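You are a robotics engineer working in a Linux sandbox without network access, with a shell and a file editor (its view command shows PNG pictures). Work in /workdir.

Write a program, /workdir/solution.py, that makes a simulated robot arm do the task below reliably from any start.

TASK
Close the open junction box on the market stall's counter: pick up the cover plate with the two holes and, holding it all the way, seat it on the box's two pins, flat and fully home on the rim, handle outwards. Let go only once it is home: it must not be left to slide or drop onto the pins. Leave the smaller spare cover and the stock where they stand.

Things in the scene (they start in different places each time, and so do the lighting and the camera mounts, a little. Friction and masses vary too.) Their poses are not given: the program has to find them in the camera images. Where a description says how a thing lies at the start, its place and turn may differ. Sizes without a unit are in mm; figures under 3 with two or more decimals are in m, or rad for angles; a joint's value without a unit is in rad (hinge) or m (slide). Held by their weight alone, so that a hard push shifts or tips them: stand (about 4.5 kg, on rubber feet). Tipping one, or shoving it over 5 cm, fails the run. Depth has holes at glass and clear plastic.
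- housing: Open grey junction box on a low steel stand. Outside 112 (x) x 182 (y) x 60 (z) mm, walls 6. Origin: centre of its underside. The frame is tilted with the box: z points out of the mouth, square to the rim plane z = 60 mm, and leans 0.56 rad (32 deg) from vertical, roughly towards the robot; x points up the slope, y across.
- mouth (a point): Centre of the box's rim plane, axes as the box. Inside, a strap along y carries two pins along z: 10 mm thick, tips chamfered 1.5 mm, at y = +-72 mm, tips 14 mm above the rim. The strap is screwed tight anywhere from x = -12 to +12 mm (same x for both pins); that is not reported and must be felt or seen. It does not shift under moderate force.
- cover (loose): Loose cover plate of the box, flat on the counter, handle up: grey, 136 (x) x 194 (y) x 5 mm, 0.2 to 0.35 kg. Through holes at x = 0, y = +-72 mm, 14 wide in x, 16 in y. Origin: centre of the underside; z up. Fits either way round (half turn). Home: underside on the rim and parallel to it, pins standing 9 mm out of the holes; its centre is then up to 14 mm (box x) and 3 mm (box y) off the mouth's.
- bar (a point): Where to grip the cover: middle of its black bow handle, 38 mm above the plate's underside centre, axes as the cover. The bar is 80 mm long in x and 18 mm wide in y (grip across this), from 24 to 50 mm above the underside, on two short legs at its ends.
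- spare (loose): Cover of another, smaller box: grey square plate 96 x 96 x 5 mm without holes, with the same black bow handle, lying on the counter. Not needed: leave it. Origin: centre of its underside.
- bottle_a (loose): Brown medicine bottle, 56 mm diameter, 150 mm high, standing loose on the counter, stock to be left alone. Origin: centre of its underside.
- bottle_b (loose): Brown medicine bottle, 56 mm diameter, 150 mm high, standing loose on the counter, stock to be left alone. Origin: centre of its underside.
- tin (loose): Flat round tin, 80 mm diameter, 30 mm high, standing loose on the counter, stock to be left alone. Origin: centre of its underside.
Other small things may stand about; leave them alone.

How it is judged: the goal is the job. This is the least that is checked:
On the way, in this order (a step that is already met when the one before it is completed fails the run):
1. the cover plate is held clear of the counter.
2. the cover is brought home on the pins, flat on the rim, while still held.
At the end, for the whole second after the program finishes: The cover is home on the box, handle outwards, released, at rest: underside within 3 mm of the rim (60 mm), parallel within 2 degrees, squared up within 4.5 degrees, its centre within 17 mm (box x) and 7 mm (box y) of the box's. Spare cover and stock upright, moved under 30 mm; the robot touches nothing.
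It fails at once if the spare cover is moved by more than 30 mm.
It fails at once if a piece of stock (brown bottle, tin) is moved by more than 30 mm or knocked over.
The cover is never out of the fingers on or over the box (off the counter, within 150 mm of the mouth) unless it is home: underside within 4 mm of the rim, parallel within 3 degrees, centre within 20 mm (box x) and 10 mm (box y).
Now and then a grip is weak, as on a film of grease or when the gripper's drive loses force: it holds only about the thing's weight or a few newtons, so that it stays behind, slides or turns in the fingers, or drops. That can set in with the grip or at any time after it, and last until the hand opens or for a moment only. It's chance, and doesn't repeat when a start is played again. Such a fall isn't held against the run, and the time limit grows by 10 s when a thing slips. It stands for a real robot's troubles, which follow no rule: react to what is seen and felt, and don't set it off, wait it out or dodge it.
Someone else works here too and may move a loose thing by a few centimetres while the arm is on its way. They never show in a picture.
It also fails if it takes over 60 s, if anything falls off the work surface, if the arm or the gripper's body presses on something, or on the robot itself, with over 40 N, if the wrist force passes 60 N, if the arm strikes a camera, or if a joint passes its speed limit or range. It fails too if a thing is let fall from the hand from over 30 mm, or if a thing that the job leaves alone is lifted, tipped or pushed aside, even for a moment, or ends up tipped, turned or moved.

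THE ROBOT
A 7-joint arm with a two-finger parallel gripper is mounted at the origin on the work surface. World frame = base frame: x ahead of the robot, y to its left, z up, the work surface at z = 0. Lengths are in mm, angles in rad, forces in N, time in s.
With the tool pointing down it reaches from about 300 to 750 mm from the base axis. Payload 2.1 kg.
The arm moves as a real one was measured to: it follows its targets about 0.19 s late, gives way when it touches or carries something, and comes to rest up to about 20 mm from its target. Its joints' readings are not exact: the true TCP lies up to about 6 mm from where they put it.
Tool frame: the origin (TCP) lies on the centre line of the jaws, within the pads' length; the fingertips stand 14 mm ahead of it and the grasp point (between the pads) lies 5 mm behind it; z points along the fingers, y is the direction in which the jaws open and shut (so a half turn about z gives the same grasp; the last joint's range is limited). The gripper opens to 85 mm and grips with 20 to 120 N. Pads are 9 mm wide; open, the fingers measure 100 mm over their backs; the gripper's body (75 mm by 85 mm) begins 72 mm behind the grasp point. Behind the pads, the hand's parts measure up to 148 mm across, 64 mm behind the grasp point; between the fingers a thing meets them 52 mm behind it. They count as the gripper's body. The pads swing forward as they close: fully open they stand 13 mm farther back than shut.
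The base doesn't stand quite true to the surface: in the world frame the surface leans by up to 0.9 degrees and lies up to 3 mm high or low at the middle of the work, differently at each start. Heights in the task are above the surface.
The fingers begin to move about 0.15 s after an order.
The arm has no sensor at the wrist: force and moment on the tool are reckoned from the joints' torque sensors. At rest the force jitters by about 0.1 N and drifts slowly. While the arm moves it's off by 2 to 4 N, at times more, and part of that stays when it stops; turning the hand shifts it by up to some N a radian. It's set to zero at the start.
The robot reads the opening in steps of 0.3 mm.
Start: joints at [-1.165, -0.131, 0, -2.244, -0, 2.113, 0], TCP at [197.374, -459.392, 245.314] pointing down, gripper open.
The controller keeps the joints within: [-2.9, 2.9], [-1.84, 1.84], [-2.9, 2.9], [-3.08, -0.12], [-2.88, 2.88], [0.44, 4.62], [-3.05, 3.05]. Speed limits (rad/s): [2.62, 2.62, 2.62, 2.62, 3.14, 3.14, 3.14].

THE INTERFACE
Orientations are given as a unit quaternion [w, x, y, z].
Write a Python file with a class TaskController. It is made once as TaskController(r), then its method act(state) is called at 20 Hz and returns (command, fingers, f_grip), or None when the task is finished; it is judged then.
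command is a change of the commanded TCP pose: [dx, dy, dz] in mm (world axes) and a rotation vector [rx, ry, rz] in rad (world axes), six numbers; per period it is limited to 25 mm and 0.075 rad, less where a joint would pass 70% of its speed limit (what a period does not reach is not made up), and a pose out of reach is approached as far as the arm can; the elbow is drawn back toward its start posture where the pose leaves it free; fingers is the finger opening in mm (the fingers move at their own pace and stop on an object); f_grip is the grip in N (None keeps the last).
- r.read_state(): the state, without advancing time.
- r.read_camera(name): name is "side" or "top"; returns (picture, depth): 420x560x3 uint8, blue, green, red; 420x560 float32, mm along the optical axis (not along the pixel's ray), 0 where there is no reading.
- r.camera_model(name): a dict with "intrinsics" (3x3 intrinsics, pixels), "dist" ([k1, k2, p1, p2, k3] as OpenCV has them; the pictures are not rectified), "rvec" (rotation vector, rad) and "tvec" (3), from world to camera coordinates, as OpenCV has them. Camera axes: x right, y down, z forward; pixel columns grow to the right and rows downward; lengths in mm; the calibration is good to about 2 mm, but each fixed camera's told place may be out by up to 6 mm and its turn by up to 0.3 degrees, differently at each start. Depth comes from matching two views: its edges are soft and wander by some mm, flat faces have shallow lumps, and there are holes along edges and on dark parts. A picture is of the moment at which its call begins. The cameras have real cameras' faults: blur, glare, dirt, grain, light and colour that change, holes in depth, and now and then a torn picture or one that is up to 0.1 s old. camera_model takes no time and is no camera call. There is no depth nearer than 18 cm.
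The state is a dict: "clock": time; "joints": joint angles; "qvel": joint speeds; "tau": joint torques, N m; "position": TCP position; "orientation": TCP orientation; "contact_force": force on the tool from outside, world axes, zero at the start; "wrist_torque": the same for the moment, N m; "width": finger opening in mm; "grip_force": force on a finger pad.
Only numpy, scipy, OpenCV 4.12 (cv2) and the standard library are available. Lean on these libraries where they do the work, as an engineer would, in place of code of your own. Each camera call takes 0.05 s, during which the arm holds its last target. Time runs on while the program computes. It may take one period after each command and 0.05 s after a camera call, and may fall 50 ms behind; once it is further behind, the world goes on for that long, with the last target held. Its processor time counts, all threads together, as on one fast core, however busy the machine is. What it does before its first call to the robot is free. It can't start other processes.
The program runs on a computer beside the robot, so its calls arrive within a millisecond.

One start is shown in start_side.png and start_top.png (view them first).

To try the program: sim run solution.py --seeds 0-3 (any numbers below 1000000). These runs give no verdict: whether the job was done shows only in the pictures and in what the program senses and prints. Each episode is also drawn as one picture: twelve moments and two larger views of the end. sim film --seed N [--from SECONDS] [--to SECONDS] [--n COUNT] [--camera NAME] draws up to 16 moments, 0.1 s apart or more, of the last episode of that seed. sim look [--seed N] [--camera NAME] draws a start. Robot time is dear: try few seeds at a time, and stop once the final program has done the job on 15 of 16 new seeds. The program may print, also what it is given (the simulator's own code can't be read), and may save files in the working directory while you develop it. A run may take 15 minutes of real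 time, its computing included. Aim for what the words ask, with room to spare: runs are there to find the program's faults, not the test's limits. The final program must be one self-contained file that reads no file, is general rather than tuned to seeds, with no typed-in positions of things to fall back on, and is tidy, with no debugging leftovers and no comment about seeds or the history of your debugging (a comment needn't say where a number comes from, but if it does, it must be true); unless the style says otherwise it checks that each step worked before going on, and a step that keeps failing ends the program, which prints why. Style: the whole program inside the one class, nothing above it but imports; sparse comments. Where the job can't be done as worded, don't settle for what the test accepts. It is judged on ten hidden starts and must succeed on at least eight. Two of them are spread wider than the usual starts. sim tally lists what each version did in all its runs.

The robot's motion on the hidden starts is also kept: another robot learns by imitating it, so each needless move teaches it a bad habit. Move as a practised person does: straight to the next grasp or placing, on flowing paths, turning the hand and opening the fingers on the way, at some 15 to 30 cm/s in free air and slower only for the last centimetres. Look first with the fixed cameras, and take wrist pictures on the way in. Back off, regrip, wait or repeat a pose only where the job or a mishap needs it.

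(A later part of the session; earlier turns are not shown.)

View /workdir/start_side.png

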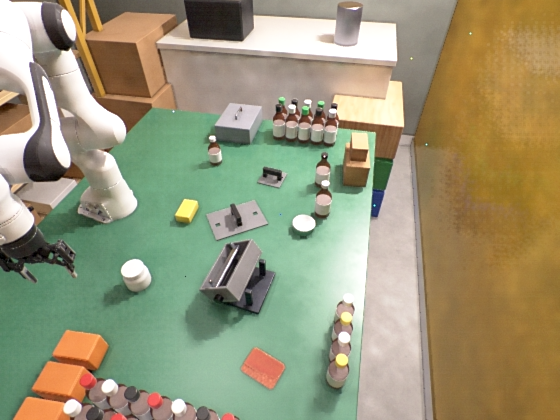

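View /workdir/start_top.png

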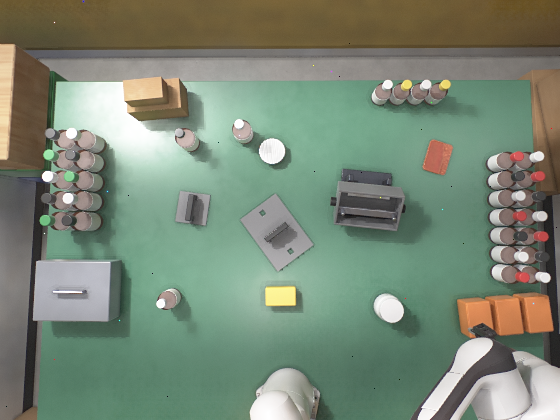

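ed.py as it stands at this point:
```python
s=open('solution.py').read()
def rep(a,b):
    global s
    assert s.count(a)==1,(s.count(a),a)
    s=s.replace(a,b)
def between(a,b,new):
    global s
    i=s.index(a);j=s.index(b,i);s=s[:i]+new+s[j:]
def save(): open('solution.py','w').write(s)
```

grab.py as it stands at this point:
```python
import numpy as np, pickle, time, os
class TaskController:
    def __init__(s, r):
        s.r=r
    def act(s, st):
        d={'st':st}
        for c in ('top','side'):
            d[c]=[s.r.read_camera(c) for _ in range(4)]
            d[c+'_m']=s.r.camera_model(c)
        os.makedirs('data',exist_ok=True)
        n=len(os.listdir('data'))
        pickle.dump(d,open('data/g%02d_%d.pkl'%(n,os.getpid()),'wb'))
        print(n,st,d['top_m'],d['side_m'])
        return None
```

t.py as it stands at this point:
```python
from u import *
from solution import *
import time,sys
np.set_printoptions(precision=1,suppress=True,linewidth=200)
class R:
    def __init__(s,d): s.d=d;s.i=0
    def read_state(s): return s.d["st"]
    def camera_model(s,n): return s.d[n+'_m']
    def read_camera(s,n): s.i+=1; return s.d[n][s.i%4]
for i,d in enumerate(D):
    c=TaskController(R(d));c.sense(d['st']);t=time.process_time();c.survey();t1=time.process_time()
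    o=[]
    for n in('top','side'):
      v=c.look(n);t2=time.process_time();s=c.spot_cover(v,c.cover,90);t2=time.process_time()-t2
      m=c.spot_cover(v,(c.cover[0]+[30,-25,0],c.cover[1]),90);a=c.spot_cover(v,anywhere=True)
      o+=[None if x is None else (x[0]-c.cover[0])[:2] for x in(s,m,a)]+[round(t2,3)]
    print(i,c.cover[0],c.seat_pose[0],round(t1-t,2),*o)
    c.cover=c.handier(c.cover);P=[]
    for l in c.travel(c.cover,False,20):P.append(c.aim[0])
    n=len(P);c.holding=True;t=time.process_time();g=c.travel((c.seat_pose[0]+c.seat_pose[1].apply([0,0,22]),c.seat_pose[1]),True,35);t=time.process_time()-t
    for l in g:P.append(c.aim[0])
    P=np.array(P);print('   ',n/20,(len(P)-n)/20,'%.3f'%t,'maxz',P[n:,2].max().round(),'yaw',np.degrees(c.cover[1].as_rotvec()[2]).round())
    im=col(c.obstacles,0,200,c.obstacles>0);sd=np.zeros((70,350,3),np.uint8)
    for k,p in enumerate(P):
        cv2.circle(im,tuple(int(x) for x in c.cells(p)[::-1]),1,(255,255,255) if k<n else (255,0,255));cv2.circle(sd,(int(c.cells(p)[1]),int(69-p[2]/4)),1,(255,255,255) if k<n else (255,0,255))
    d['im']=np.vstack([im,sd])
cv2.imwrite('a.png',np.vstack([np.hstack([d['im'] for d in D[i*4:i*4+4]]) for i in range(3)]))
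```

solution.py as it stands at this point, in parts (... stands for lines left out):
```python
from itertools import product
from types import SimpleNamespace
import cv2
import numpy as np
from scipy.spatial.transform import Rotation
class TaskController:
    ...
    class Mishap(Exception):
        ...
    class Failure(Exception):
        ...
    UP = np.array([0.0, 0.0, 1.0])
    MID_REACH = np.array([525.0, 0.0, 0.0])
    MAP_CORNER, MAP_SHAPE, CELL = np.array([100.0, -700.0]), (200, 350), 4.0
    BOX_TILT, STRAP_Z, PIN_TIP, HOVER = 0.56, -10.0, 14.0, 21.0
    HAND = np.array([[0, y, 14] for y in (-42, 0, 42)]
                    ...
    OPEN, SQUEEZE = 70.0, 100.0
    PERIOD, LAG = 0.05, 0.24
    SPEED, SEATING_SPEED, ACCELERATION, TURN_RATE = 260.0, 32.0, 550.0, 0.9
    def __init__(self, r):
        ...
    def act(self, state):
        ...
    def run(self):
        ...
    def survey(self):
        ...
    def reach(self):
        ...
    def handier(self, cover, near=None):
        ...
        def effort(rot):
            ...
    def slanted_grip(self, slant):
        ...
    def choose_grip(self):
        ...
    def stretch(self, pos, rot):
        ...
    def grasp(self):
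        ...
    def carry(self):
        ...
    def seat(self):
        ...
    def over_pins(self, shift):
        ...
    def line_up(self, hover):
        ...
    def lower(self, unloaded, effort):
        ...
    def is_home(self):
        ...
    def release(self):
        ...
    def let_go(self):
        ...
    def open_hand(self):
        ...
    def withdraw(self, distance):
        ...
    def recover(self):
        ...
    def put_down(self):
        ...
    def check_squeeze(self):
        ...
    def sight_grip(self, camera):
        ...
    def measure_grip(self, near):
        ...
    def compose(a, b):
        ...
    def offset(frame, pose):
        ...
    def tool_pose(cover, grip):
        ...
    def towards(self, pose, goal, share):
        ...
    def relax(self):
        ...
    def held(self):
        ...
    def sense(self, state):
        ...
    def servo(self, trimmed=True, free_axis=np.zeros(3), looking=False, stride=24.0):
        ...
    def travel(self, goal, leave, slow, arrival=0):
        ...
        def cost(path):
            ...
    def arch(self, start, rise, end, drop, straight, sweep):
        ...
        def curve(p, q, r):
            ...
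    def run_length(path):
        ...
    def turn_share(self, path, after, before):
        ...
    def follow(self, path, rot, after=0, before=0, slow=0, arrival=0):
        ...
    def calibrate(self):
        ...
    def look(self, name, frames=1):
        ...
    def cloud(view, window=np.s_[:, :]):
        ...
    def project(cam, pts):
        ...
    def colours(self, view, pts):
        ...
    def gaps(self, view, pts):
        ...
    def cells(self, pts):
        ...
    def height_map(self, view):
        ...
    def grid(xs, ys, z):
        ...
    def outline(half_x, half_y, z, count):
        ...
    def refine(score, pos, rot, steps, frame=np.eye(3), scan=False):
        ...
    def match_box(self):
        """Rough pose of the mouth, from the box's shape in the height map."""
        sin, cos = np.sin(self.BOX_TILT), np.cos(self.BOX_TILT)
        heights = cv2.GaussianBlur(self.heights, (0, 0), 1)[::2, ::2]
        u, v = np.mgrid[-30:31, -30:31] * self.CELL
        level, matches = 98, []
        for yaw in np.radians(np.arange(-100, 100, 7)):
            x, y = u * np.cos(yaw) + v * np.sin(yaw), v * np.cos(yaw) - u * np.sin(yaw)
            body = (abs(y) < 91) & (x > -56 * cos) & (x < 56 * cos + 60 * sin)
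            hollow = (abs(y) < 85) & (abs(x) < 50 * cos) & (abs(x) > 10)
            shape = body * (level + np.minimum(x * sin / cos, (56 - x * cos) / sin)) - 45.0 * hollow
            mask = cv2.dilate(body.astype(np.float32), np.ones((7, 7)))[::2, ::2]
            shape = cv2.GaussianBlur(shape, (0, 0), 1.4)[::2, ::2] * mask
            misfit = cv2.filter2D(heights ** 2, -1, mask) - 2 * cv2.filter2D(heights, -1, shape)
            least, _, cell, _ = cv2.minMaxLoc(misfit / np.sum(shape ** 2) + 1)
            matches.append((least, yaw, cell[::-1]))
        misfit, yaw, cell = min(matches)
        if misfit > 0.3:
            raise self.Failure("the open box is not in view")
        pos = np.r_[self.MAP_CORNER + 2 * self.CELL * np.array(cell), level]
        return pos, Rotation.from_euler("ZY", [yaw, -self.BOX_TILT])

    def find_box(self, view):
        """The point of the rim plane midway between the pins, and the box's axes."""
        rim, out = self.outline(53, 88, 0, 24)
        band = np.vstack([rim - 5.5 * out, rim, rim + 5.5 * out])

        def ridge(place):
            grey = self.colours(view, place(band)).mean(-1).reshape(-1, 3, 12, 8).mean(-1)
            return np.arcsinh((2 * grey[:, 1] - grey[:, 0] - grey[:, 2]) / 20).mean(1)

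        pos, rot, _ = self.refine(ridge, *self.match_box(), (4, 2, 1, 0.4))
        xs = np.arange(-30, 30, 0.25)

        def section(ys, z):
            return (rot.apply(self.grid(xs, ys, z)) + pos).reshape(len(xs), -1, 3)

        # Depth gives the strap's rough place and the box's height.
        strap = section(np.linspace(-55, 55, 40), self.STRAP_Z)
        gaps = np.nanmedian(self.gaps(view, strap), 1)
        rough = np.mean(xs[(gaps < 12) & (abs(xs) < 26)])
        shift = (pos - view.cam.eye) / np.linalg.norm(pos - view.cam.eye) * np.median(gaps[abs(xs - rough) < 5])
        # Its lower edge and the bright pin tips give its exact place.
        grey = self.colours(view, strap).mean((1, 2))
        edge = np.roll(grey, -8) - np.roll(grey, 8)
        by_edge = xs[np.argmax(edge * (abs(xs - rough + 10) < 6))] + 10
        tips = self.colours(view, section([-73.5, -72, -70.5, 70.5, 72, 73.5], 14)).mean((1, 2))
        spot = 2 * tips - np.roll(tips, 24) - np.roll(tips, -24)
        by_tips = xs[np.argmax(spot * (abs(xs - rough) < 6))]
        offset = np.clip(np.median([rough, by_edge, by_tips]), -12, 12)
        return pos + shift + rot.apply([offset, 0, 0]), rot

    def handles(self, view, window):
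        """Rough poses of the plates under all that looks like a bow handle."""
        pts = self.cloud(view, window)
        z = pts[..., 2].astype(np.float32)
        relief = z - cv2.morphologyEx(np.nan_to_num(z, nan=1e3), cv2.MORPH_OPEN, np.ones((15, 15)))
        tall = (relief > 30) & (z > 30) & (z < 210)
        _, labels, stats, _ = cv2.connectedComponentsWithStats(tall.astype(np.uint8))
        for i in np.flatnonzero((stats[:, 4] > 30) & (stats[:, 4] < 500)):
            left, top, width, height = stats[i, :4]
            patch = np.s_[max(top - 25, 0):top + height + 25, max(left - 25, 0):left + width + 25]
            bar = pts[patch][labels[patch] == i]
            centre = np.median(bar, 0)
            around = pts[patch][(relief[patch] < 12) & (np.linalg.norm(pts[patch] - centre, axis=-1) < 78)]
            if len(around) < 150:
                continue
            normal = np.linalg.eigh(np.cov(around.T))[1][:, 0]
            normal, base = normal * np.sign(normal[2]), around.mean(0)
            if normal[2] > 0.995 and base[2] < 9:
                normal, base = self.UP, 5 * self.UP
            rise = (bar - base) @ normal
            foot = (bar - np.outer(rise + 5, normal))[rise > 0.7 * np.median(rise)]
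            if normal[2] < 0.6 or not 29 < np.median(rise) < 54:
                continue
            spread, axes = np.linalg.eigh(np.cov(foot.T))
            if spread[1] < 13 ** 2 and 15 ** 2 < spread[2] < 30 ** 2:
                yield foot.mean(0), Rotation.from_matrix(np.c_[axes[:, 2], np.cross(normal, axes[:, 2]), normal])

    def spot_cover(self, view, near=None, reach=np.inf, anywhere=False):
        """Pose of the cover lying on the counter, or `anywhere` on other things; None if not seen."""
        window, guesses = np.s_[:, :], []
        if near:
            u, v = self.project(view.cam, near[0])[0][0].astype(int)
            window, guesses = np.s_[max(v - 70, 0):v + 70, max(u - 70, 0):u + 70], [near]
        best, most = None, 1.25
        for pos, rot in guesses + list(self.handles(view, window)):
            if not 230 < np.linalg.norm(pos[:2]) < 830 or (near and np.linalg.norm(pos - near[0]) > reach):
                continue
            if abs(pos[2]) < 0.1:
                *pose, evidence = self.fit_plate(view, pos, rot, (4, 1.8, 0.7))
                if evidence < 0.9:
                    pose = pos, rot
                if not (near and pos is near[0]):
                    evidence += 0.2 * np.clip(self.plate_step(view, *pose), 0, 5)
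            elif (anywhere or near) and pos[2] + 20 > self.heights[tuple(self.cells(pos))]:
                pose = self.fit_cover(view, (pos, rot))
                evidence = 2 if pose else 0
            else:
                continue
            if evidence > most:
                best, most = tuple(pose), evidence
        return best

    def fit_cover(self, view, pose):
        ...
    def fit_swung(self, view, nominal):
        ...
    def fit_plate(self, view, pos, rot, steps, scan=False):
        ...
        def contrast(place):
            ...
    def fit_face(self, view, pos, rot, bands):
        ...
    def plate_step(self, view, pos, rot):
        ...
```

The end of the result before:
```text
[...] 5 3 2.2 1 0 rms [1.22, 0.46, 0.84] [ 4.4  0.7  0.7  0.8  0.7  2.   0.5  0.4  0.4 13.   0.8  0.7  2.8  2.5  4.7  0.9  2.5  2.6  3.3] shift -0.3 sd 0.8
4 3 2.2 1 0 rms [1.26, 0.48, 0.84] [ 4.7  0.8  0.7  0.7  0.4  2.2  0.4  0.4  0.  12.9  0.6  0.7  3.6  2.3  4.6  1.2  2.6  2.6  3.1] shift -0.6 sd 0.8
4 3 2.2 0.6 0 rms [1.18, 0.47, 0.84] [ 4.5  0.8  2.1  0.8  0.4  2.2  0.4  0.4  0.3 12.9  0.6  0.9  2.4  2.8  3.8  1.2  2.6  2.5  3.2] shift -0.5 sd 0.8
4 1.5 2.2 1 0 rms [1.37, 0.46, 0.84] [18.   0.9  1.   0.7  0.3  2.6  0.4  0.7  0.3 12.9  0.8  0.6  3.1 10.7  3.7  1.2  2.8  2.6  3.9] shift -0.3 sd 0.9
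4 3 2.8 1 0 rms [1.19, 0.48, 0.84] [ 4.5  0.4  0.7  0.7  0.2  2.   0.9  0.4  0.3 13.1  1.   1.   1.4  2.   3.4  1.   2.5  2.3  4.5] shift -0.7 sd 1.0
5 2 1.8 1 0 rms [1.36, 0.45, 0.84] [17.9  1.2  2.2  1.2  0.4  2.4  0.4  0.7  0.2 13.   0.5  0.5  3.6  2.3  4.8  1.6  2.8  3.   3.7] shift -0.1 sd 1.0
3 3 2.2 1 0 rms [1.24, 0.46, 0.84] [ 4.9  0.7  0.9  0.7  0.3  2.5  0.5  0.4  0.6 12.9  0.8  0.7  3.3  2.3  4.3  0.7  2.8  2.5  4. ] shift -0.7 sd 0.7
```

```bash
cd /workdir; cp keep1.py solution.py; python3 - <<'E'
import ed
from ed import *
rep("if normal[2] > 0.995 and base[2] < 9:","if np.percentile(around[:, 2], 80) < 10:")
rep("""        rough = np.mean(xs[(gaps < 12) & (abs(xs) < 26)])
""","""        on_strap = xs[(gaps < 12) & (abs(xs) < 26)]
        if len(on_strap) < 30:
            raise self.Failure("the strap in the box cannot be made out")
        rough = on_strap.mean()
""")
rep("np.median(gaps[abs(xs - rough) < 5])","np.nanmedian(gaps[abs(xs - rough) < 5])")
save()
E
mkdir -p old; mv data old/; sed -i "s/range(4)\]/range(3 if c=='top' else 1)]/" grab.py; sim run grab.py --seeds 100-123 | grep -c "^seed"; sed -i 's/return s.d\[n\]\[s.i%4\]/return s.d[n][s.i%len(s.d[n])]/' t.py
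cat > t2.py <<'E'
exec(open('t.py').read().split("for i,d in")[0])
exec(open('solution.py').read().replace("        offset = np.clip(","        self.dbg=(rough,by_edge,by_tips,(pos+shift)[2])\n        offset = np.clip(").replace("        if misfit > 0.3","        self.mis=misfit\n        if misfit > 0.3").replace("            if evidence > most:","            self.ev.append(evidence)\n            if evidence > most:"))
ims=[]
for i,d in enumerate(D):
    c=TaskController(R(d));c.ev=[];c.sense(d['st']);c.survey();o=[]
    for n in('top','side'):
      c.ev=[];v=c.look(n);m=c.spot_cover(v);o+=[np.sort(c.ev)[::-1][:2],m and (m[0]-c.cover[0])[:2]]
    c.cover=c.handier(c.cover);c.choose_grip()
    print(i,c.cover[0][:2].round(),c.seat_pose[0][:2].round(),'yaw %.0f mis %.2f'%(np.degrees(c.seat_pose[1].as_euler('ZYX')[0]),c.mis),np.array(c.dbg),*o,'slant %.0f'%np.degrees(np.arccos(-c.nominal[1].as_matrix()[2,2])))
    v=c.look('top',3);u0,v0=c.project(v.cam,c.seat_pose[0])[0][0].astype(int)-40;o=cv2.resize(v.image[v0:v0+80,u0:u0+80].astype(np.uint8),(320,320),interpolation=cv2.INTER_CUBIC)
    for p in c.project(v.cam,c.seat_pose[1].apply([[0,72,14],[0,-72,14.]])+c.seat_pose[0])[0]: cv2.circle(o,tuple(int(round(x)) for x in (p-[u0,v0]+.5)*4-.5),8,(0,0,255),1)
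    ims.append(o)
cv2.imwrite('a.png',np.vstack([np.hstack(ims[i*6:i*6+6]) for i in range(4)]))
E
python3 t2.py; cat solution.py
```

View /workdir/a.png

```text
24
0 [509. 260.] [ 587. -294.] yaw -24 mis 0.09 [-6.4 -7.5 -5.  98.8] [3.2 0.3] [ 0.2 -0. ] [3.  0.4] [-0.  0.] slant 8
1 [602.  23.] [ 579. -340.] yaw -33 mis 0.09 [ 0.8  0.5  0.8 97.4] [3.1 0.5] [0.3 0.1] [2.9 0.3] [-0.  0.] slant 8
2 [469. 223.] [ 495. -271.] yaw -14 mis 0.12 [ 8.9  8.2 10.5 98.6] [3.2 0.5] [ 0.1 -0.2] [2.5 0.5] [-0.  0.] slant 14
3 [469. 150.] [ 522. -326.] yaw -4 mis 0.09 [ 2.   2.2  3.5 98.8] [3.3 0.3] [0.4 0.2] [2.9 0.6] [ 0. -0.] slant 11
4 [492. 220.] [ 583. -206.] yaw -17 mis 0.10 [ 1.9  2.2  4.2 99. ] [3.2 0.3] [-0.4  0.3] [3.1 0.7] [-0. -0.] slant 11
5 [490.  32.] [ 585. -254.] yaw -30 mis 0.10 [11.2  7.5 10.  96.9] [3.2 0.3] [0.3 0. ] [3.3 0.5] [0. 0.] slant 9
6 [617. 102.] [ 533. -312.] yaw -19 mis 0.10 [-7.  -7.8 -5.5 99.3] [2.9 0.3] [-0.2  0.1] [2.6 0.9] [0. 0.] slant 11
7 [471. 290.] [ 571. -275.] yaw -9 mis 0.10 [-2.6 -2.8 -2.  98.5] [3.5 0.3] [-0.1  0.5] [3.1 0.6] [-0.  0.] slant 10
8 [619. 301.] [ 645. -215.] yaw -23 mis 0.11 [ 9.4  8.8 11.  97.8] [2.9 0.5] [ 0.1 -0. ] [2.9 0.9] [ 0. -0.] slant 8
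9 [628. -57.] [ 413. -199.] yaw -23 mis 0.11 [ 9.8  9.5 11.  98.8] [3.1 0.8] [-0.   0.2] [3.  0.4] [-0. -0.] slant 22
10 [588. 100.] [ 563. -164.] yaw -17 mis 0.09 [ 0.2 -0.2  3.2 98.9] [3.5 0.3] [-0.4  0.1] [3.3 0.5] [ 0. -0.] slant 13
11 [563.  33.] [ 417. -240.] yaw -10 mis 0.09 [-0.4 -1.5 -0.5 96.2] [2.7 0.4] [-0.1 -0.2] [2.7 0.5] [-0.  0.] slant 20
12 [422. 104.] [ 544. -260.] yaw -34 mis 0.11 [ 5.9  4.5  7.2 98.8] [2.9 0.4] [0.2 0. ] [2.9 0.8] [-0. -0.] slant 12
13 [531.  40.] [ 596. -316.] yaw -11 mis 0.11 [ 5.2  4.8  6.2 99.2] [3.3 0.3] [-0.5  0.3] [3.3 0.3] [0. 0.] slant 8
14 [489. 343.] [ 439. -308.] yaw -13 mis 0.13 [12.1 10.8 11.2 98.7] [3.3 0.2] [-0.1 -0. ] [2.5 0.3] [ 0. -0.] slant 16
15 [436. 338.] [ 599. -225.] yaw -6 mis 0.08 [-4.8 -6.2 -3.2 99.5] [2.8 0.8] [ 0.1 -0.2] [2.8 0.6] [-0.  0.] slant 9
16 [449. 356.] [ 552. -287.] yaw -22 mis 0.12 [ 8.5  8.2 10.8 99.8] [2.7 0.5] [-0.1  0.3] [2.8 0.5] [-0.  0.] slant 10
17 [603. 295.] [ 543. -223.] yaw -2 mis 0.08 [-2.6 -3.  -1.  98.5] [3.  0.6] [-0.4 -0.2] [2.7 0.5] [0. 0.] slant 13
18 [400. 278.] [ 462. -104.] yaw -27 mis 0.09 [-6.  -7.  -5.5 98.1] [2.9 0.4] [ 0.1 -0.1] [3.1 0.6] [-0.  0.] slant 21
19 [460.  93.] [ 575. -326.] yaw -29 mis 0.10 [ 0.1  0.2  1.2 98.2] [3.1 0.3] [0.2 0.3] [2.7 0.3] [-0.  0.] slant 8
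20 [618. 133.] [ 533. -365.] yaw -12 mis 0.11 [-6.8 -6.  -4.8 98. ] [3.4 0.8] [ 0.2 -0. ] [3.2 0.5] [-0.  0.] slant 9
21 [549. 194.] [ 424. -169.] yaw -14 mis 0.09 [-7.  -8.  -5.8 98.6] [3.1 0.4] [ 0.4 -0.2] [3.1 0.8] [0. 0.] slant 22
22 [469. 123.] [ 610. -227.] yaw -27 mis 0.08 [ 2.6  1.5  3.  98.1] [3.1 0.2] [-0.7  0.2] [3.  0.5] [-0.  0.] slant 9
23 [439. 223.] [ 546. -389.] yaw -28 mis 0.12 [ 8.5  7.5 10.  99.5] [3.  0.5] [ 0.4 -0.3] [2.7 0.4] [0. 0.] slant 8
from itertools import product
from types import SimpleNamespace

import cv2
import numpy as np
from scipy.spatial.transform import Rotation


class TaskController:
    """Picks up the cover and seats it on the junction box's pins.

    Poses are (position, rotation) pairs in the counter's frame as the cameras see it. Motion is
    planned for the cover; `grip` is its pose in the tool frame, measured while it is carried.
    """

    class Mishap(Exception):
        """A step went wrong in a way that a new grasp may mend."""

    class Failure(Exception):
        """The job cannot go on."""

    UP = np.array([0.0, 0.0, 1.0])
    MID_REACH = np.array([525.0, 0.0, 0.0])
    MAP_CORNER, MAP_SHAPE, CELL = np.array([100.0, -700.0]), (200, 350), 4.0
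    BOX_TILT, STRAP_Z, PIN_TIP, HOVER = 0.56, -10.0, 14.0, 21.0
    HAND = np.array([[0, y, 14] for y in (-42, 0, 42)]
                    + [[x, y, -69] for x in (-20, 20) for y in (-74, 74)]
                    + [[x, y, z] for x in (-38, 38) for y in (-35, 35) for z in (-77, -130)], float)
    OPEN, SQUEEZE = 70.0, 100.0
    PERIOD, LAG = 0.05, 0.24
    SPEED, SEATING_SPEED, ACCELERATION, TURN_RATE = 260.0, 32.0, 550.0, 0.9

    def __init__(self, r):
        cv2.setNumThreads(1)
        self.r = r
        self.job = self.run()
        self.lean = Rotation.identity()
        self.fingers, self.holding = 85.0, False
        self.grip = self.grip_seen = self.nominal = self.slanted_grip(0)
        self.commanded_at = np.inf

    def act(self, state):
        self.sense(state)
        try:
            return next(self.job, None)
        except self.Failure as failure:
            print("Stopped:", failure)
            return None

    # The job

    def run(self):
        self.survey()
        for _ in range(5):
            try:
                yield from self.reach()
                yield from self.grasp()
                yield from self.carry()
                yield from self.seat()
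                yield from self.release()
                print("The cover is home.")
                return
            except self.Mishap as mishap:
                print(f"{self.state['clock']:.1f} s: {mishap}")
                yield from self.recover()
        raise self.Failure("five grasps in a row went wrong")

    def survey(self):
        top, side = self.calibrate()
        cover = self.spot_cover(top) or self.spot_cover(side)
        if cover is None:
            raise self.Failure("the cover is not in view")
        # Each camera is out by some mm: split the difference between them.
        other = self.spot_cover(side, cover, 30)
        half = (other[0] - cover[0]) * [0.5, 0.5, 0] if other else 0
        top.cam.eye += half
        side.cam.eye -= half
        self.cover = self.free_spot = (cover[0] + half, cover[1])
        self.heights = self.height_map(top)
        self.seat_pose = self.find_box(top)
        footprint = self.cells(self.cover[1].apply(self.grid((-55, 55), (-55, 55), 0)) + self.cover[0])
        cv2.fillConvexPoly(self.heights, footprint[[0, 1, 3, 2], ::-1].astype(np.int32), 0)
        self.obstacles = cv2.dilate(self.heights, cv2.getStructuringElement(cv2.MORPH_ELLIPSE, (13, 13)))
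        self.sense(self.r.read_state())
        self.command = self.parked = self.tool
        self.relax()

    def reach(self):
        """Bring the open hand to the bar, following the cover if it is moved meanwhile."""
        self.fingers = self.OPEN
        checks, leave = [300, 190, 115, 70], self.aim[0][2] < 150
        for _ in range(6):
            self.cover = self.handier(self.cover)
            self.choose_grip()
            unloaded, cameras = self.force, []
            for left in self.travel(self.cover, leave, 20):
                if checks and left < checks[0]:
                    checks = [d for d in checks if d < left]
                    cameras = ["top", "side"] if left > 200 else ["side", "top"]
                yield self.servo(looking=bool(cameras))
                if left < 60 and (self.force - unloaded) @ self.cover[1].apply(self.UP) > 18:
                    raise self.Mishap("the fingers met something on the way to the bar")
                seen = cameras and self.spot_cover(self.look(cameras.pop(0)), self.cover, 90)
                if seen:
                    shift, turn = self.offset(self.cover, self.handier(seen, self.cover[1]))
                    if np.linalg.norm(shift) > 7 or np.linalg.norm(turn) > 0.1:
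                        self.cover, leave = seen, False
                        break
                    cameras = []
            else:
                return
        raise self.Failure("the cover keeps moving")

    def handier(self, cover, near=None):
        """The cover's pose or its half turn, whichever needs less turning of the wrist."""
        def effort(rot):
            if near is not None:
                return (near.inv() * rot).magnitude()
            heading = rot.apply([1, 0, 0])[:2] @ cover[0][:2] / np.linalg.norm(cover[0][:2])
            return sum((end[1].inv() * rot).magnitude() for end in (self.aim, self.seat_pose)) + 9 * (heading < -0.8)

        return cover[0], min((cover[1], cover[1] * Rotation.from_rotvec(np.pi * self.UP)), key=effort)

    def slanted_grip(self, slant):
        """The cover's pose in the tool frame when the hand leans towards the cover's +x on the bar."""
        rot = Rotation.from_euler("YX", [slant, np.pi]).inv()
        return -rot.apply(38 * self.UP) - 5 * self.UP, rot

    def choose_grip(self):
        """Grip at a slant, as far as reach and room allow: square to a near box, the arm would be
        folded onto itself and close to a singular posture."""
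        wanted = np.interp(np.linalg.norm(self.seat_pose[0][:2]), [430, 560, 660], [0.42, 0.25, 0.14])
        for slant in wanted * np.linspace(1, 0, 6):
            grip = self.slanted_grip(slant)
            pos, rot = self.tool_pose(self.cover, grip)
            hand = rot.apply(self.HAND[3:]) + pos
            if self.stretch(pos, rot) < 700 and (hand[:, 2] > self.obstacles[tuple(self.cells(hand).T)]).all():
                break
        self.aim = self.compose(self.tool_pose(self.aim, self.grip), grip)
        self.grip = self.grip_seen = self.nominal = grip

    def stretch(self, pos, rot):
        """Distance from the arm's shoulder to its wrist."""
        axis = rot.apply(self.UP)
        span = pos - 284 * axis - 333 * self.UP
        along = span @ axis
        return np.hypot(along, np.linalg.norm(span - along * axis) - 88)

    def grasp(self):
        if self.cover[0][2] < 1:
            self.free_spot = self.cover
        for _ in range(20):
            if (abs(self.offset(self.cover, self.held())[0]) < [6, 6, 10]).all():
                break
            yield self.servo()
        for _ in range(3):
            self.fingers = 0.0
            for _ in range(20):
                yield self.servo(trimmed=self.state["width"] > 35)
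                if self.state["width"] < 10:
                    raise self.Mishap("the fingers missed the bar")
                if self.state["grip_force"] > 0.6 * self.SQUEEZE and self.state["width"] < 22:
                    self.holding, self.suspect, self.weak_time = True, False, 0.0
                    self.sightings, self.misses = [], 0
                    return
            if self.state["width"] >= 22:
                raise self.Mishap("the fingers are not square on the bar")
            yield from self.open_hand()
        raise self.Mishap("the fingers do not grip")

    def carry(self):
        """Lift the cover and bring it over the pins, measuring on the way how it sits in the hand."""
        due = self.state["clock"] + 0.7
        for left in self.travel(self.over_pins([0, 0, self.HOVER]), True, 38, self.SEATING_SPEED):
            looking = self.state["clock"] >= due
            yield self.servo(looking=looking)
            self.check_squeeze()
            if looking:
                self.measure_grip(near=left < 220)
                due = self.state["clock"] + (0.62 if left > 330 else 0.22)

    def seat(self):
        """Lower the cover onto the pins and press it home; after a miss, lift it, look and try nearby."""
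        for nudge in ((0, 0), (0, 0), (3.5, 0), (-3.5, 0), (0, 5), (0, -5), (7, 0), (-7, 0)):
            yield from self.line_up(np.r_[nudge, self.HOVER])
            unloaded = self.force
            for effort in (10, 20):
                if not (yield from self.lower(unloaded, effort)):
                    break
                if self.is_home():
                    return
            self.sightings = []
        raise self.Mishap("the cover did not go home")

    def over_pins(self, shift):
        return self.compose(self.seat_pose, (shift, Rotation.identity()))

    def line_up(self, hover):
        goal = self.over_pins(hover)
        for tick in range(70):
            shift, turn = self.offset(goal, self.held())
            known = len(self.sightings) >= 3 and all(
                np.linalg.norm(self.offset(self.grip, grip)[0][:2]) < slack
                for grip, slack in ((self.grip_seen, 0.7), (self.sightings[-1], 2)))
            if known and (abs(shift) < [2.0, 2.5, 12]).all() and shift[2] > -3 and (abs(turn) < [0.02, 0.025, 0.012]).all():
                return
            self.aim = self.towards(self.aim, goal, 0.35)
            yield self.servo()
            self.check_squeeze()
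            if tick % 3 == 2:
                self.measure_grip(near=True)
        if not self.sightings or np.linalg.norm(shift[:2]) > 4:
            raise self.Mishap("the cover could not be lined up with the pins")

    def lower(self, unloaded, effort):
        """Go down until the cover stalls or is pressed with `effort` N; tells if the pins have entered."""
        heights, normal = [], self.seat_pose[1].apply(self.UP)
        while True:
            height = self.offset(self.seat_pose, self.held())[0][2]
            heights.append(height)
            entered = height < self.PIN_TIP - 5
            still = np.count_nonzero(np.array(heights) < height + 0.5)
            pressed = (self.force - unloaded) @ normal > (effort if entered else 6)
            weak = self.state["grip_force"] < 0.5 * self.SQUEEZE and height > self.PIN_TIP
            if still > (4 if pressed else 16) or weak or height < -15:
                return entered
            aim = self.offset(self.seat_pose, self.aim)[0]
            if not pressed and height - aim[2] < effort + 12:
                aim[2] -= self.SEATING_SPEED * self.dt
            self.aim = self.over_pins(aim)
            yield self.servo(trimmed=not entered, free_axis=normal)

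    def is_home(self):
        """Look whether the cover lies flat on the rim; if so, that is where the pins are."""
        shift = np.r_[self.offset(self.seat_pose, self.held())[0][:2], 5] if self.holding else np.zeros(3)
        for attempt in range(4):
            seen = self.fit_cover(self.look("top" if attempt < 3 else "side"), self.over_pins(shift))
            if seen:
                place, turn = self.offset(self.seat_pose, seen)
                if (abs(place) < [12, 10, 4.5]).all() and np.linalg.norm(turn[:2]) < 0.045:
                    self.seat_pose = self.over_pins(place * [1, 1, 0])
                    return True
        return False

    def release(self):
        yield from self.let_go()
        yield from self.withdraw(75)
        if not self.is_home():
            raise self.Mishap("the cover did not stay home")

    def let_go(self):
        """Take the load off the arm's spring, so that the hand stays put as it opens."""
        self.holding = False
        self.relax()
        for _ in range(4):
            yield self.servo(trimmed=False, stride=5)
        yield from self.open_hand()
        self.grip = self.grip_seen = self.nominal
        self.relax()

    def open_hand(self):
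        self.fingers = self.OPEN
        for _ in range(30):
            yield self.servo(trimmed=False, stride=5)
            if self.state["width"] > 45:
                return
        raise self.Failure("the fingers did not open")

    def withdraw(self, distance):
        pos, rot = self.aim
        for _ in self.follow(np.linspace(pos, pos + rot.apply(self.UP * distance), 20), rot):
< truncated lines 297-525 >
...ter, whose frame is used from here on."""
        self.cams, leans, views = {}, [], {}
        for name in ("top", "side"):
            model = self.r.camera_model(name)
            pixels = np.mgrid[:560, :420].T.reshape(-1, 1, 2).astype(np.float32)
            rays = cv2.undistortPoints(pixels, model["intrinsics"], model["dist"]).reshape(420, 560, 2)
            rot = cv2.Rodrigues(model["rvec"])[0].T
            cam = self.cams[name] = SimpleNamespace(
                K=model["intrinsics"], dist=model["dist"], rot=rot, eye=-rot @ model["tvec"],
                rays=np.dstack([rays, np.ones((420, 560), np.float32)]))
            views[name] = self.look(name, 3 if name == "top" else 1)
            pts = self.cloud(views[name], np.s_[::4, ::4]).reshape(-1, 3) - self.MID_REACH
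            pts = pts[(abs(pts) < [330, 550, 35]).all(1)]
            design = np.c_[pts[:, :2], np.ones(len(pts))]
            plane = np.array([0, 0, np.median(pts[:, 2])])
            for band in (15, 7, 4, 4):
                keep = abs(design @ plane - pts[:, 2]) < band
                plane = np.linalg.lstsq(design[keep], pts[keep, 2], rcond=None)[0]
            leans.append([plane[1], -plane[0], 0])
            level = Rotation.from_rotvec(leans[-1]).as_matrix().T
            cam.rot = level @ cam.rot
            cam.eye = level @ (cam.eye - self.MID_REACH - [0, 0, plane[2]]) + self.MID_REACH
        self.lean = Rotation.from_rotvec(np.mean(leans, 0))
        return views["top"], views["side"]

    def look(self, name, frames=1):
        tool = self.tool
        shots = [self.r.read_camera(name) for _ in range(frames)]
        self.sense(self.r.read_state())
        image = sum(s[0].astype(np.float32) for s in shots) / frames
        with np.errstate(invalid="ignore"):
            depth = sum(s[1] for s in shots) / sum((s[1] > 0).astype(np.float32) for s in shots)
        return SimpleNamespace(cam=self.cams[name], image=image, depth=depth, tool=tool)

    @staticmethod
    def cloud(view, window=np.s_[:, :]):
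        cam = view.cam
        return (cam.rays[window] * view.depth[window][..., None]) @ cam.rot.T + cam.eye

    @staticmethod
    def project(cam, pts):
        local = ((pts.reshape(-1, 3) - cam.eye) @ cam.rot).astype(np.float32)
        x, y = local[:, 0] / local[:, 2], local[:, 1] / local[:, 2]
        k1, k2, p1, p2, k3 = map(float, cam.dist)
        r2 = x * x + y * y
        radial = 1 + r2 * (k1 + r2 * (k2 + r2 * k3))
        u = x * radial + 2 * p1 * x * y + p2 * (r2 + 2 * x * x)
        v = y * radial + 2 * p2 * x * y + p1 * (r2 + 2 * y * y)
        pixels = np.stack([u * cam.K[0, 0] + cam.K[0, 2], v * cam.K[1, 1] + cam.K[1, 2]], -1)
        return pixels.astype(np.float32), local[:, 2]

    def colours(self, view, pts):
        pixels = self.project(view.cam, pts)[0].reshape(len(pts), -1, 2)
        return cv2.remap(view.image, pixels, None, cv2.INTER_CUBIC).reshape(pts.shape)

    def gaps(self, view, pts):
        """How far the seen surface lies behind each point along its ray; nan without depth."""
        pixels, depth = self.project(view.cam, pts)
        seen = cv2.remap(view.depth, pixels[None], None, cv2.INTER_NEAREST, borderValue=np.nan)
        return (seen[0] - depth).reshape(pts.shape[:-1])

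    def cells(self, pts):
        cells = np.rint((pts[..., :2] - self.MAP_CORNER) / self.CELL).astype(int)
        return np.clip(cells, 0, np.array(self.MAP_SHAPE) - 1)

    def height_map(self, view):
        pts = self.cloud(view)
        arm = cv2.dilate((pts[..., 2] > 220).astype(np.uint8), np.ones((9, 9)))
        pts = pts[(pts[..., 2] > 10) & (arm == 0)]
        heights = np.zeros(self.MAP_SHAPE)
        np.maximum.at(heights, tuple(self.cells(pts).T), pts[:, 2])
        return cv2.morphologyEx(heights.astype(np.float32), cv2.MORPH_CLOSE, np.ones((3, 3)))

    # Model fitting

    @staticmethod
    def grid(xs, ys, z):
        return np.array([[x, y, z] for x in xs for y in ys], float)

    @staticmethod
    def outline(half_x, half_y, z, count):
        """Points along the four sides of a rectangle, and their outward normals."""
        along = np.linspace(-0.9, 0.9, count)[:, None]
        normals = np.array([[1, 0, 0], [-1, 0, 0], [0, 1, 0], [0, -1, 0]], float)
        pts = [(n + along * n[[1, 0, 2]]) * [half_x, half_y, 0] + [0, 0, z] for n in normals]
        return np.vstack(pts), np.repeat(normals, count, 0)

    @staticmethod
    def refine(score, pos, rot, steps, frame=np.eye(3), scan=False):
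        """Coarse-to-fine search over shift and turn in a frame's x-y plane, after a wide `scan` if asked."""
        grids = [3 * np.mgrid[-12:13, -4:5, 0:1]] * scan + [step * np.mgrid[-2:3, -2:3, -2:3] for step in steps]
        for grid in grids:
            offsets = grid.reshape(3, -1).T
            shifts = pos + offsets[:, :2] @ frame[:, :2].T
            turns = Rotation.from_rotvec(np.outer(offsets[:, 2] / 90, frame[:, 2])) * rot
            axes = turns.as_matrix().transpose(0, 2, 1)
            scores = score(lambda pts: pts @ axes + shifts[:, None])
            best = np.argmax(scores)
            pos, rot = shifts[best], turns[best]
        return pos, rot, scores[best]

    def match_box(self):
        """Rough pose of the mouth, from the box's shape in the height map."""
        sin, cos = np.sin(self.BOX_TILT), np.cos(self.BOX_TILT)
        heights = cv2.GaussianBlur(self.heights, (0, 0), 1)[::2, ::2]
        u, v = np.mgrid[-30:31, -30:31] * self.CELL
        level, matches = 98, []
        for yaw in np.radians(np.arange(-100, 100, 7)):
            x, y = u * np.cos(yaw) + v * np.sin(yaw), v * np.cos(yaw) - u * np.sin(yaw)
            body = (abs(y) < 91) & (x > -56 * cos) & (x < 56 * cos + 60 * sin)
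            hollow = (abs(y) < 85) & (abs(x) < 50 * cos) & (abs(x) > 10)
            shape = body * (level + np.minimum(x * sin / cos, (56 - x * cos) / sin)) - 45.0 * hollow
            mask = cv2.dilate(body.astype(np.float32), np.ones((7, 7)))[::2, ::2]
            shape = cv2.GaussianBlur(shape, (0, 0), 1.4)[::2, ::2] * mask
            misfit = cv2.filter2D(heights ** 2, -1, mask) - 2 * cv2.filter2D(heights, -1, shape)
            least, _, cell, _ = cv2.minMaxLoc(misfit / np.sum(shape ** 2) + 1)
            matches.append((least, yaw, cell[::-1]))
        misfit, yaw, cell = min(matches)
        if misfit > 0.3:
            raise self.Failure("the open box is not in view")
        pos = np.r_[self.MAP_CORNER + 2 * self.CELL * np.array(cell), level]
        return pos, Rotation.from_euler("ZY", [yaw, -self.BOX_TILT])

    def find_box(self, view):
        """The point of the rim plane midway between the pins, and the box's axes."""
        rim, out = self.outline(53, 88, 0, 24)
        band = np.vstack([rim - 5.5 * out, rim, rim + 5.5 * out])

        def ridge(place):
            grey = self.colours(view, place(band)).mean(-1).reshape(-1, 3, 12, 8).mean(-1)
            return np.arcsinh((2 * grey[:, 1] - grey[:, 0] - grey[:, 2]) / 20).mean(1)

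        pos, rot, _ = self.refine(ridge, *self.match_box(), (4, 2, 1, 0.4))
        xs = np.arange(-30, 30, 0.25)

        def section(ys, z):
            return (rot.apply(self.grid(xs, ys, z)) + pos).reshape(len(xs), -1, 3)

        # Depth gives the strap's rough place and the box's height.
        strap = section(np.linspace(-55, 55, 40), self.STRAP_Z)
        gaps = np.nanmedian(self.gaps(view, strap), 1)
        on_strap = xs[(gaps < 12) & (abs(xs) < 26)]
        if len(on_strap) < 30:
            raise self.Failure("the strap in the box cannot be made out")
        rough = on_strap.mean()
        shift = (pos - view.cam.eye) / np.linalg.norm(pos - view.cam.eye) * np.nanmedian(gaps[abs(xs - rough) < 5])
        # Its lower edge and the bright pin tips give its exact place.
        grey = self.colours(view, strap).mean((1, 2))
        edge = np.roll(grey, -8) - np.roll(grey, 8)
        by_edge = xs[np.argmax(edge * (abs(xs - rough + 10) < 6))] + 10
        tips = self.colours(view, section([-73.5, -72, -70.5, 70.5, 72, 73.5], 14)).mean((1, 2))
        spot = 2 * tips - np.roll(tips, 24) - np.roll(tips, -24)
        by_tips = xs[np.argmax(spot * (abs(xs - rough) < 6))]
        offset = np.clip(np.median([rough, by_edge, by_tips]), -12, 12)
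        return pos + shift + rot.apply([offset, 0, 0]), rot

    def handles(self, view, window):
        """Rough poses of the plates under all that looks like a bow handle."""
        pts = self.cloud(view, window)
        z = pts[..., 2].astype(np.float32)
        relief = z - cv2.morphologyEx(np.nan_to_num(z, nan=1e3), cv2.MORPH_OPEN, np.ones((15, 15)))
        tall = (relief > 30) & (z > 30) & (z < 210)
        _, labels, stats, _ = cv2.connectedComponentsWithStats(tall.astype(np.uint8))
        for i in np.flatnonzero((stats[:, 4] > 30) & (stats[:, 4] < 500)):
            left, top, width, height = stats[i, :4]
            patch = np.s_[max(top - 25, 0):top + height + 25, max(left - 25, 0):left + width + 25]
            bar = pts[patch][labels[patch] == i]
            centre = np.median(bar, 0)
            around = pts[patch][(relief[patch] < 12) & (np.linalg.norm(pts[patch] - centre, axis=-1) < 78)]
            if len(around) < 150:
                continue
            normal = np.linalg.eigh(np.cov(around.T))[1][:, 0]
            normal, base = normal * np.sign(normal[2]), around.mean(0)
            if np.percentile(around[:, 2], 80) < 10:
                normal, base = self.UP, 5 * self.UP
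            rise = (bar - base) @ normal
            foot = (bar - np.outer(rise + 5, normal))[rise > 0.7 * np.median(rise)]
            if normal[2] < 0.6 or not 29 < np.median(rise) < 54:
                continue
            spread, axes = np.linalg.eigh(np.cov(foot.T))
            if spread[1] < 13 ** 2 and 15 ** 2 < spread[2] < 30 ** 2:
                yield foot.mean(0), Rotation.from_matrix(np.c_[axes[:, 2], np.cross(normal, axes[:, 2]), normal])

    def spot_cover(self, view, near=None, reach=np.inf, anywhere=False):
        """Pose of the cover lying on the counter, or `anywhere` on other things; None if not seen."""
        window, guesses = np.s_[:, :], []
        if near:
            u, v = self.project(view.cam, near[0])[0][0].astype(int)
            window, guesses = np.s_[max(v - 70, 0):v + 70, max(u - 70, 0):u + 70], [near]
        best, most = None, 1.25
        for pos, rot in guesses + list(self.handles(view, window)):
            if not 230 < np.linalg.norm(pos[:2]) < 830 or (near and np.linalg.norm(pos - near[0]) > reach):
                continue
            if abs(pos[2]) < 0.1:
                *pose, evidence = self.fit_plate(view, pos, rot, (4, 1.8, 0.7))
                if evidence < 0.9:
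                    pose = pos, rot
                if not (near and pos is near[0]):
                    evidence += 0.2 * np.clip(self.plate_step(view, *pose), 0, 5)
            elif (anywhere or near) and pos[2] + 20 > self.heights[tuple(self.cells(pos))]:
                pose = self.fit_cover(view, (pos, rot))
                evidence = 2 if pose else 0
            else:
                continue
            if evidence > most:
                best, most = tuple(pose), evidence
        return best

    def fit_cover(self, view, pose):
        """The cover's full pose from a guess that is up to 35 mm out along the bar; None if it is not there."""
        for bands, steps, scan in (((14, 7, 4), (2.5,), True), ((5, 4), (1.1, 0.4), False)):
            *pose, share = self.fit_face(view, *pose, bands)
            if share < 0.15:
                return None
            *pose, contrast = self.fit_plate(view, *pose, steps, scan)
        return tuple(pose) if contrast > 0.9 else None

    def fit_swung(self, view, nominal):
        """Look for the cover swung about the line between the pads."""
        pad = self.UP * 38
        swings = Rotation.from_rotvec(np.outer(np.arange(-0.75, 0.8, 0.25), [0, 1, 0]))
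        poses = [self.compose(nominal, (pad - swing.apply(pad + self.UP * 5), swing)) for swing in swings]
        fits = [self.fit_face(view, *pose, (12, 6, 4)) for pose in poses]
        return self.fit_cover(view, max(fits, key=lambda fit: fit[2])[:2])

    def fit_plate(self, view, pos, rot, steps, scan=False):
        """Fit the cover's outline and holes where nothing hides them; also gives their mean contrast."""
        edge, out = self.outline(68, 97, 5, 30)
        hole, into = self.outline(7, 8, 5, 3)
        pts = np.vstack([edge, hole + [0, 72, 0], hole - [0, 72, 0]])
        out = np.vstack([out, into, into])
        # Where the plate's side shows, its top or its bottom may make the edge: take the middle.
        facing = np.r_[out[:120], -out[120:]] @ rot.inv().apply(view.cam.eye - pos) > 0
        pts[facing, 2] = 3
        margins = np.vstack([pts - 6 * out, pts + 6 * out])
        clear = ~(self.gaps(view, rot.apply(margins) + pos) < -25).reshape(2, 24, 6).any((0, 2))
        weights = clear * np.repeat([1, 3], [20, 4])
        pairs = np.vstack([pts - 2.8 * out, pts + 2.8 * out])

        def contrast(place):
            sides = self.colours(view, place(pairs)).reshape(-1, 2, 24, 6, 3)
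            step = np.einsum("mcpk->mck", sides[:, 0] - sides[:, 1]) / 6
            step -= 0.5 * step.mean(-1, keepdims=True)
            return np.arcsinh(np.linalg.norm(step, axis=-1) / 10) @ weights / max(weights.sum(), 12)

        return self.refine(contrast, pos, rot, steps, rot.as_matrix(), scan)

    def fit_face(self, view, pos, rot, bands):
        """Lay the cover's pose onto the depth seen on its face; also gives the share of the face found."""
        face = self.grid(np.linspace(-58, 58, 30), np.r_[-88:-17:3, 19:89:3], 5)
        world = rot.apply(face) + pos
        depth = self.project(view.cam, world)[1]
        seen = face + rot.inv().apply(world - view.cam.eye) * (self.gaps(view, world) / depth)[:, None]
        seen = seen[np.isfinite(seen[:, 2])] - [0, 0, 5]
        design, plane = np.c_[seen[:, :2], np.ones(len(seen))], np.zeros(3)
        for band in bands:
            keep = abs(design @ plane - seen[:, 2]) < band
            a = design[keep]
            plane = np.linalg.solve(a.T @ a + np.diag([3e3, 3e3, 1]), a.T @ seen[keep, 2])
        tilt = Rotation.from_rotvec([plane[1], -plane[0], 0])
        return pos + rot.apply([0, 0, plane[2]]), rot * tilt, keep.sum() / len(face)

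    def plate_step(self, view, pos, rot):
        """Height of the cover's two ends over the counter round them: 5 for the cover, 0 for the spare."""
        ends = self.grid(np.linspace(-60, 60, 30), np.r_[-90:-57:4, 58:91:4], 0)
        around = np.vstack([self.outline(68 + d, 97 + d, 0, 40)[0] for d in (9, 13, 17, 21)])
        gaps = [self.gaps(view, rot.apply(pts) + pos) for pts in (around, ends)]
        outer, inner = (g[abs(g + 2) < 12] for g in gaps)
        return outer.mean() - inner.mean() if min(len(outer), len(inner)) > 100 else 0
```

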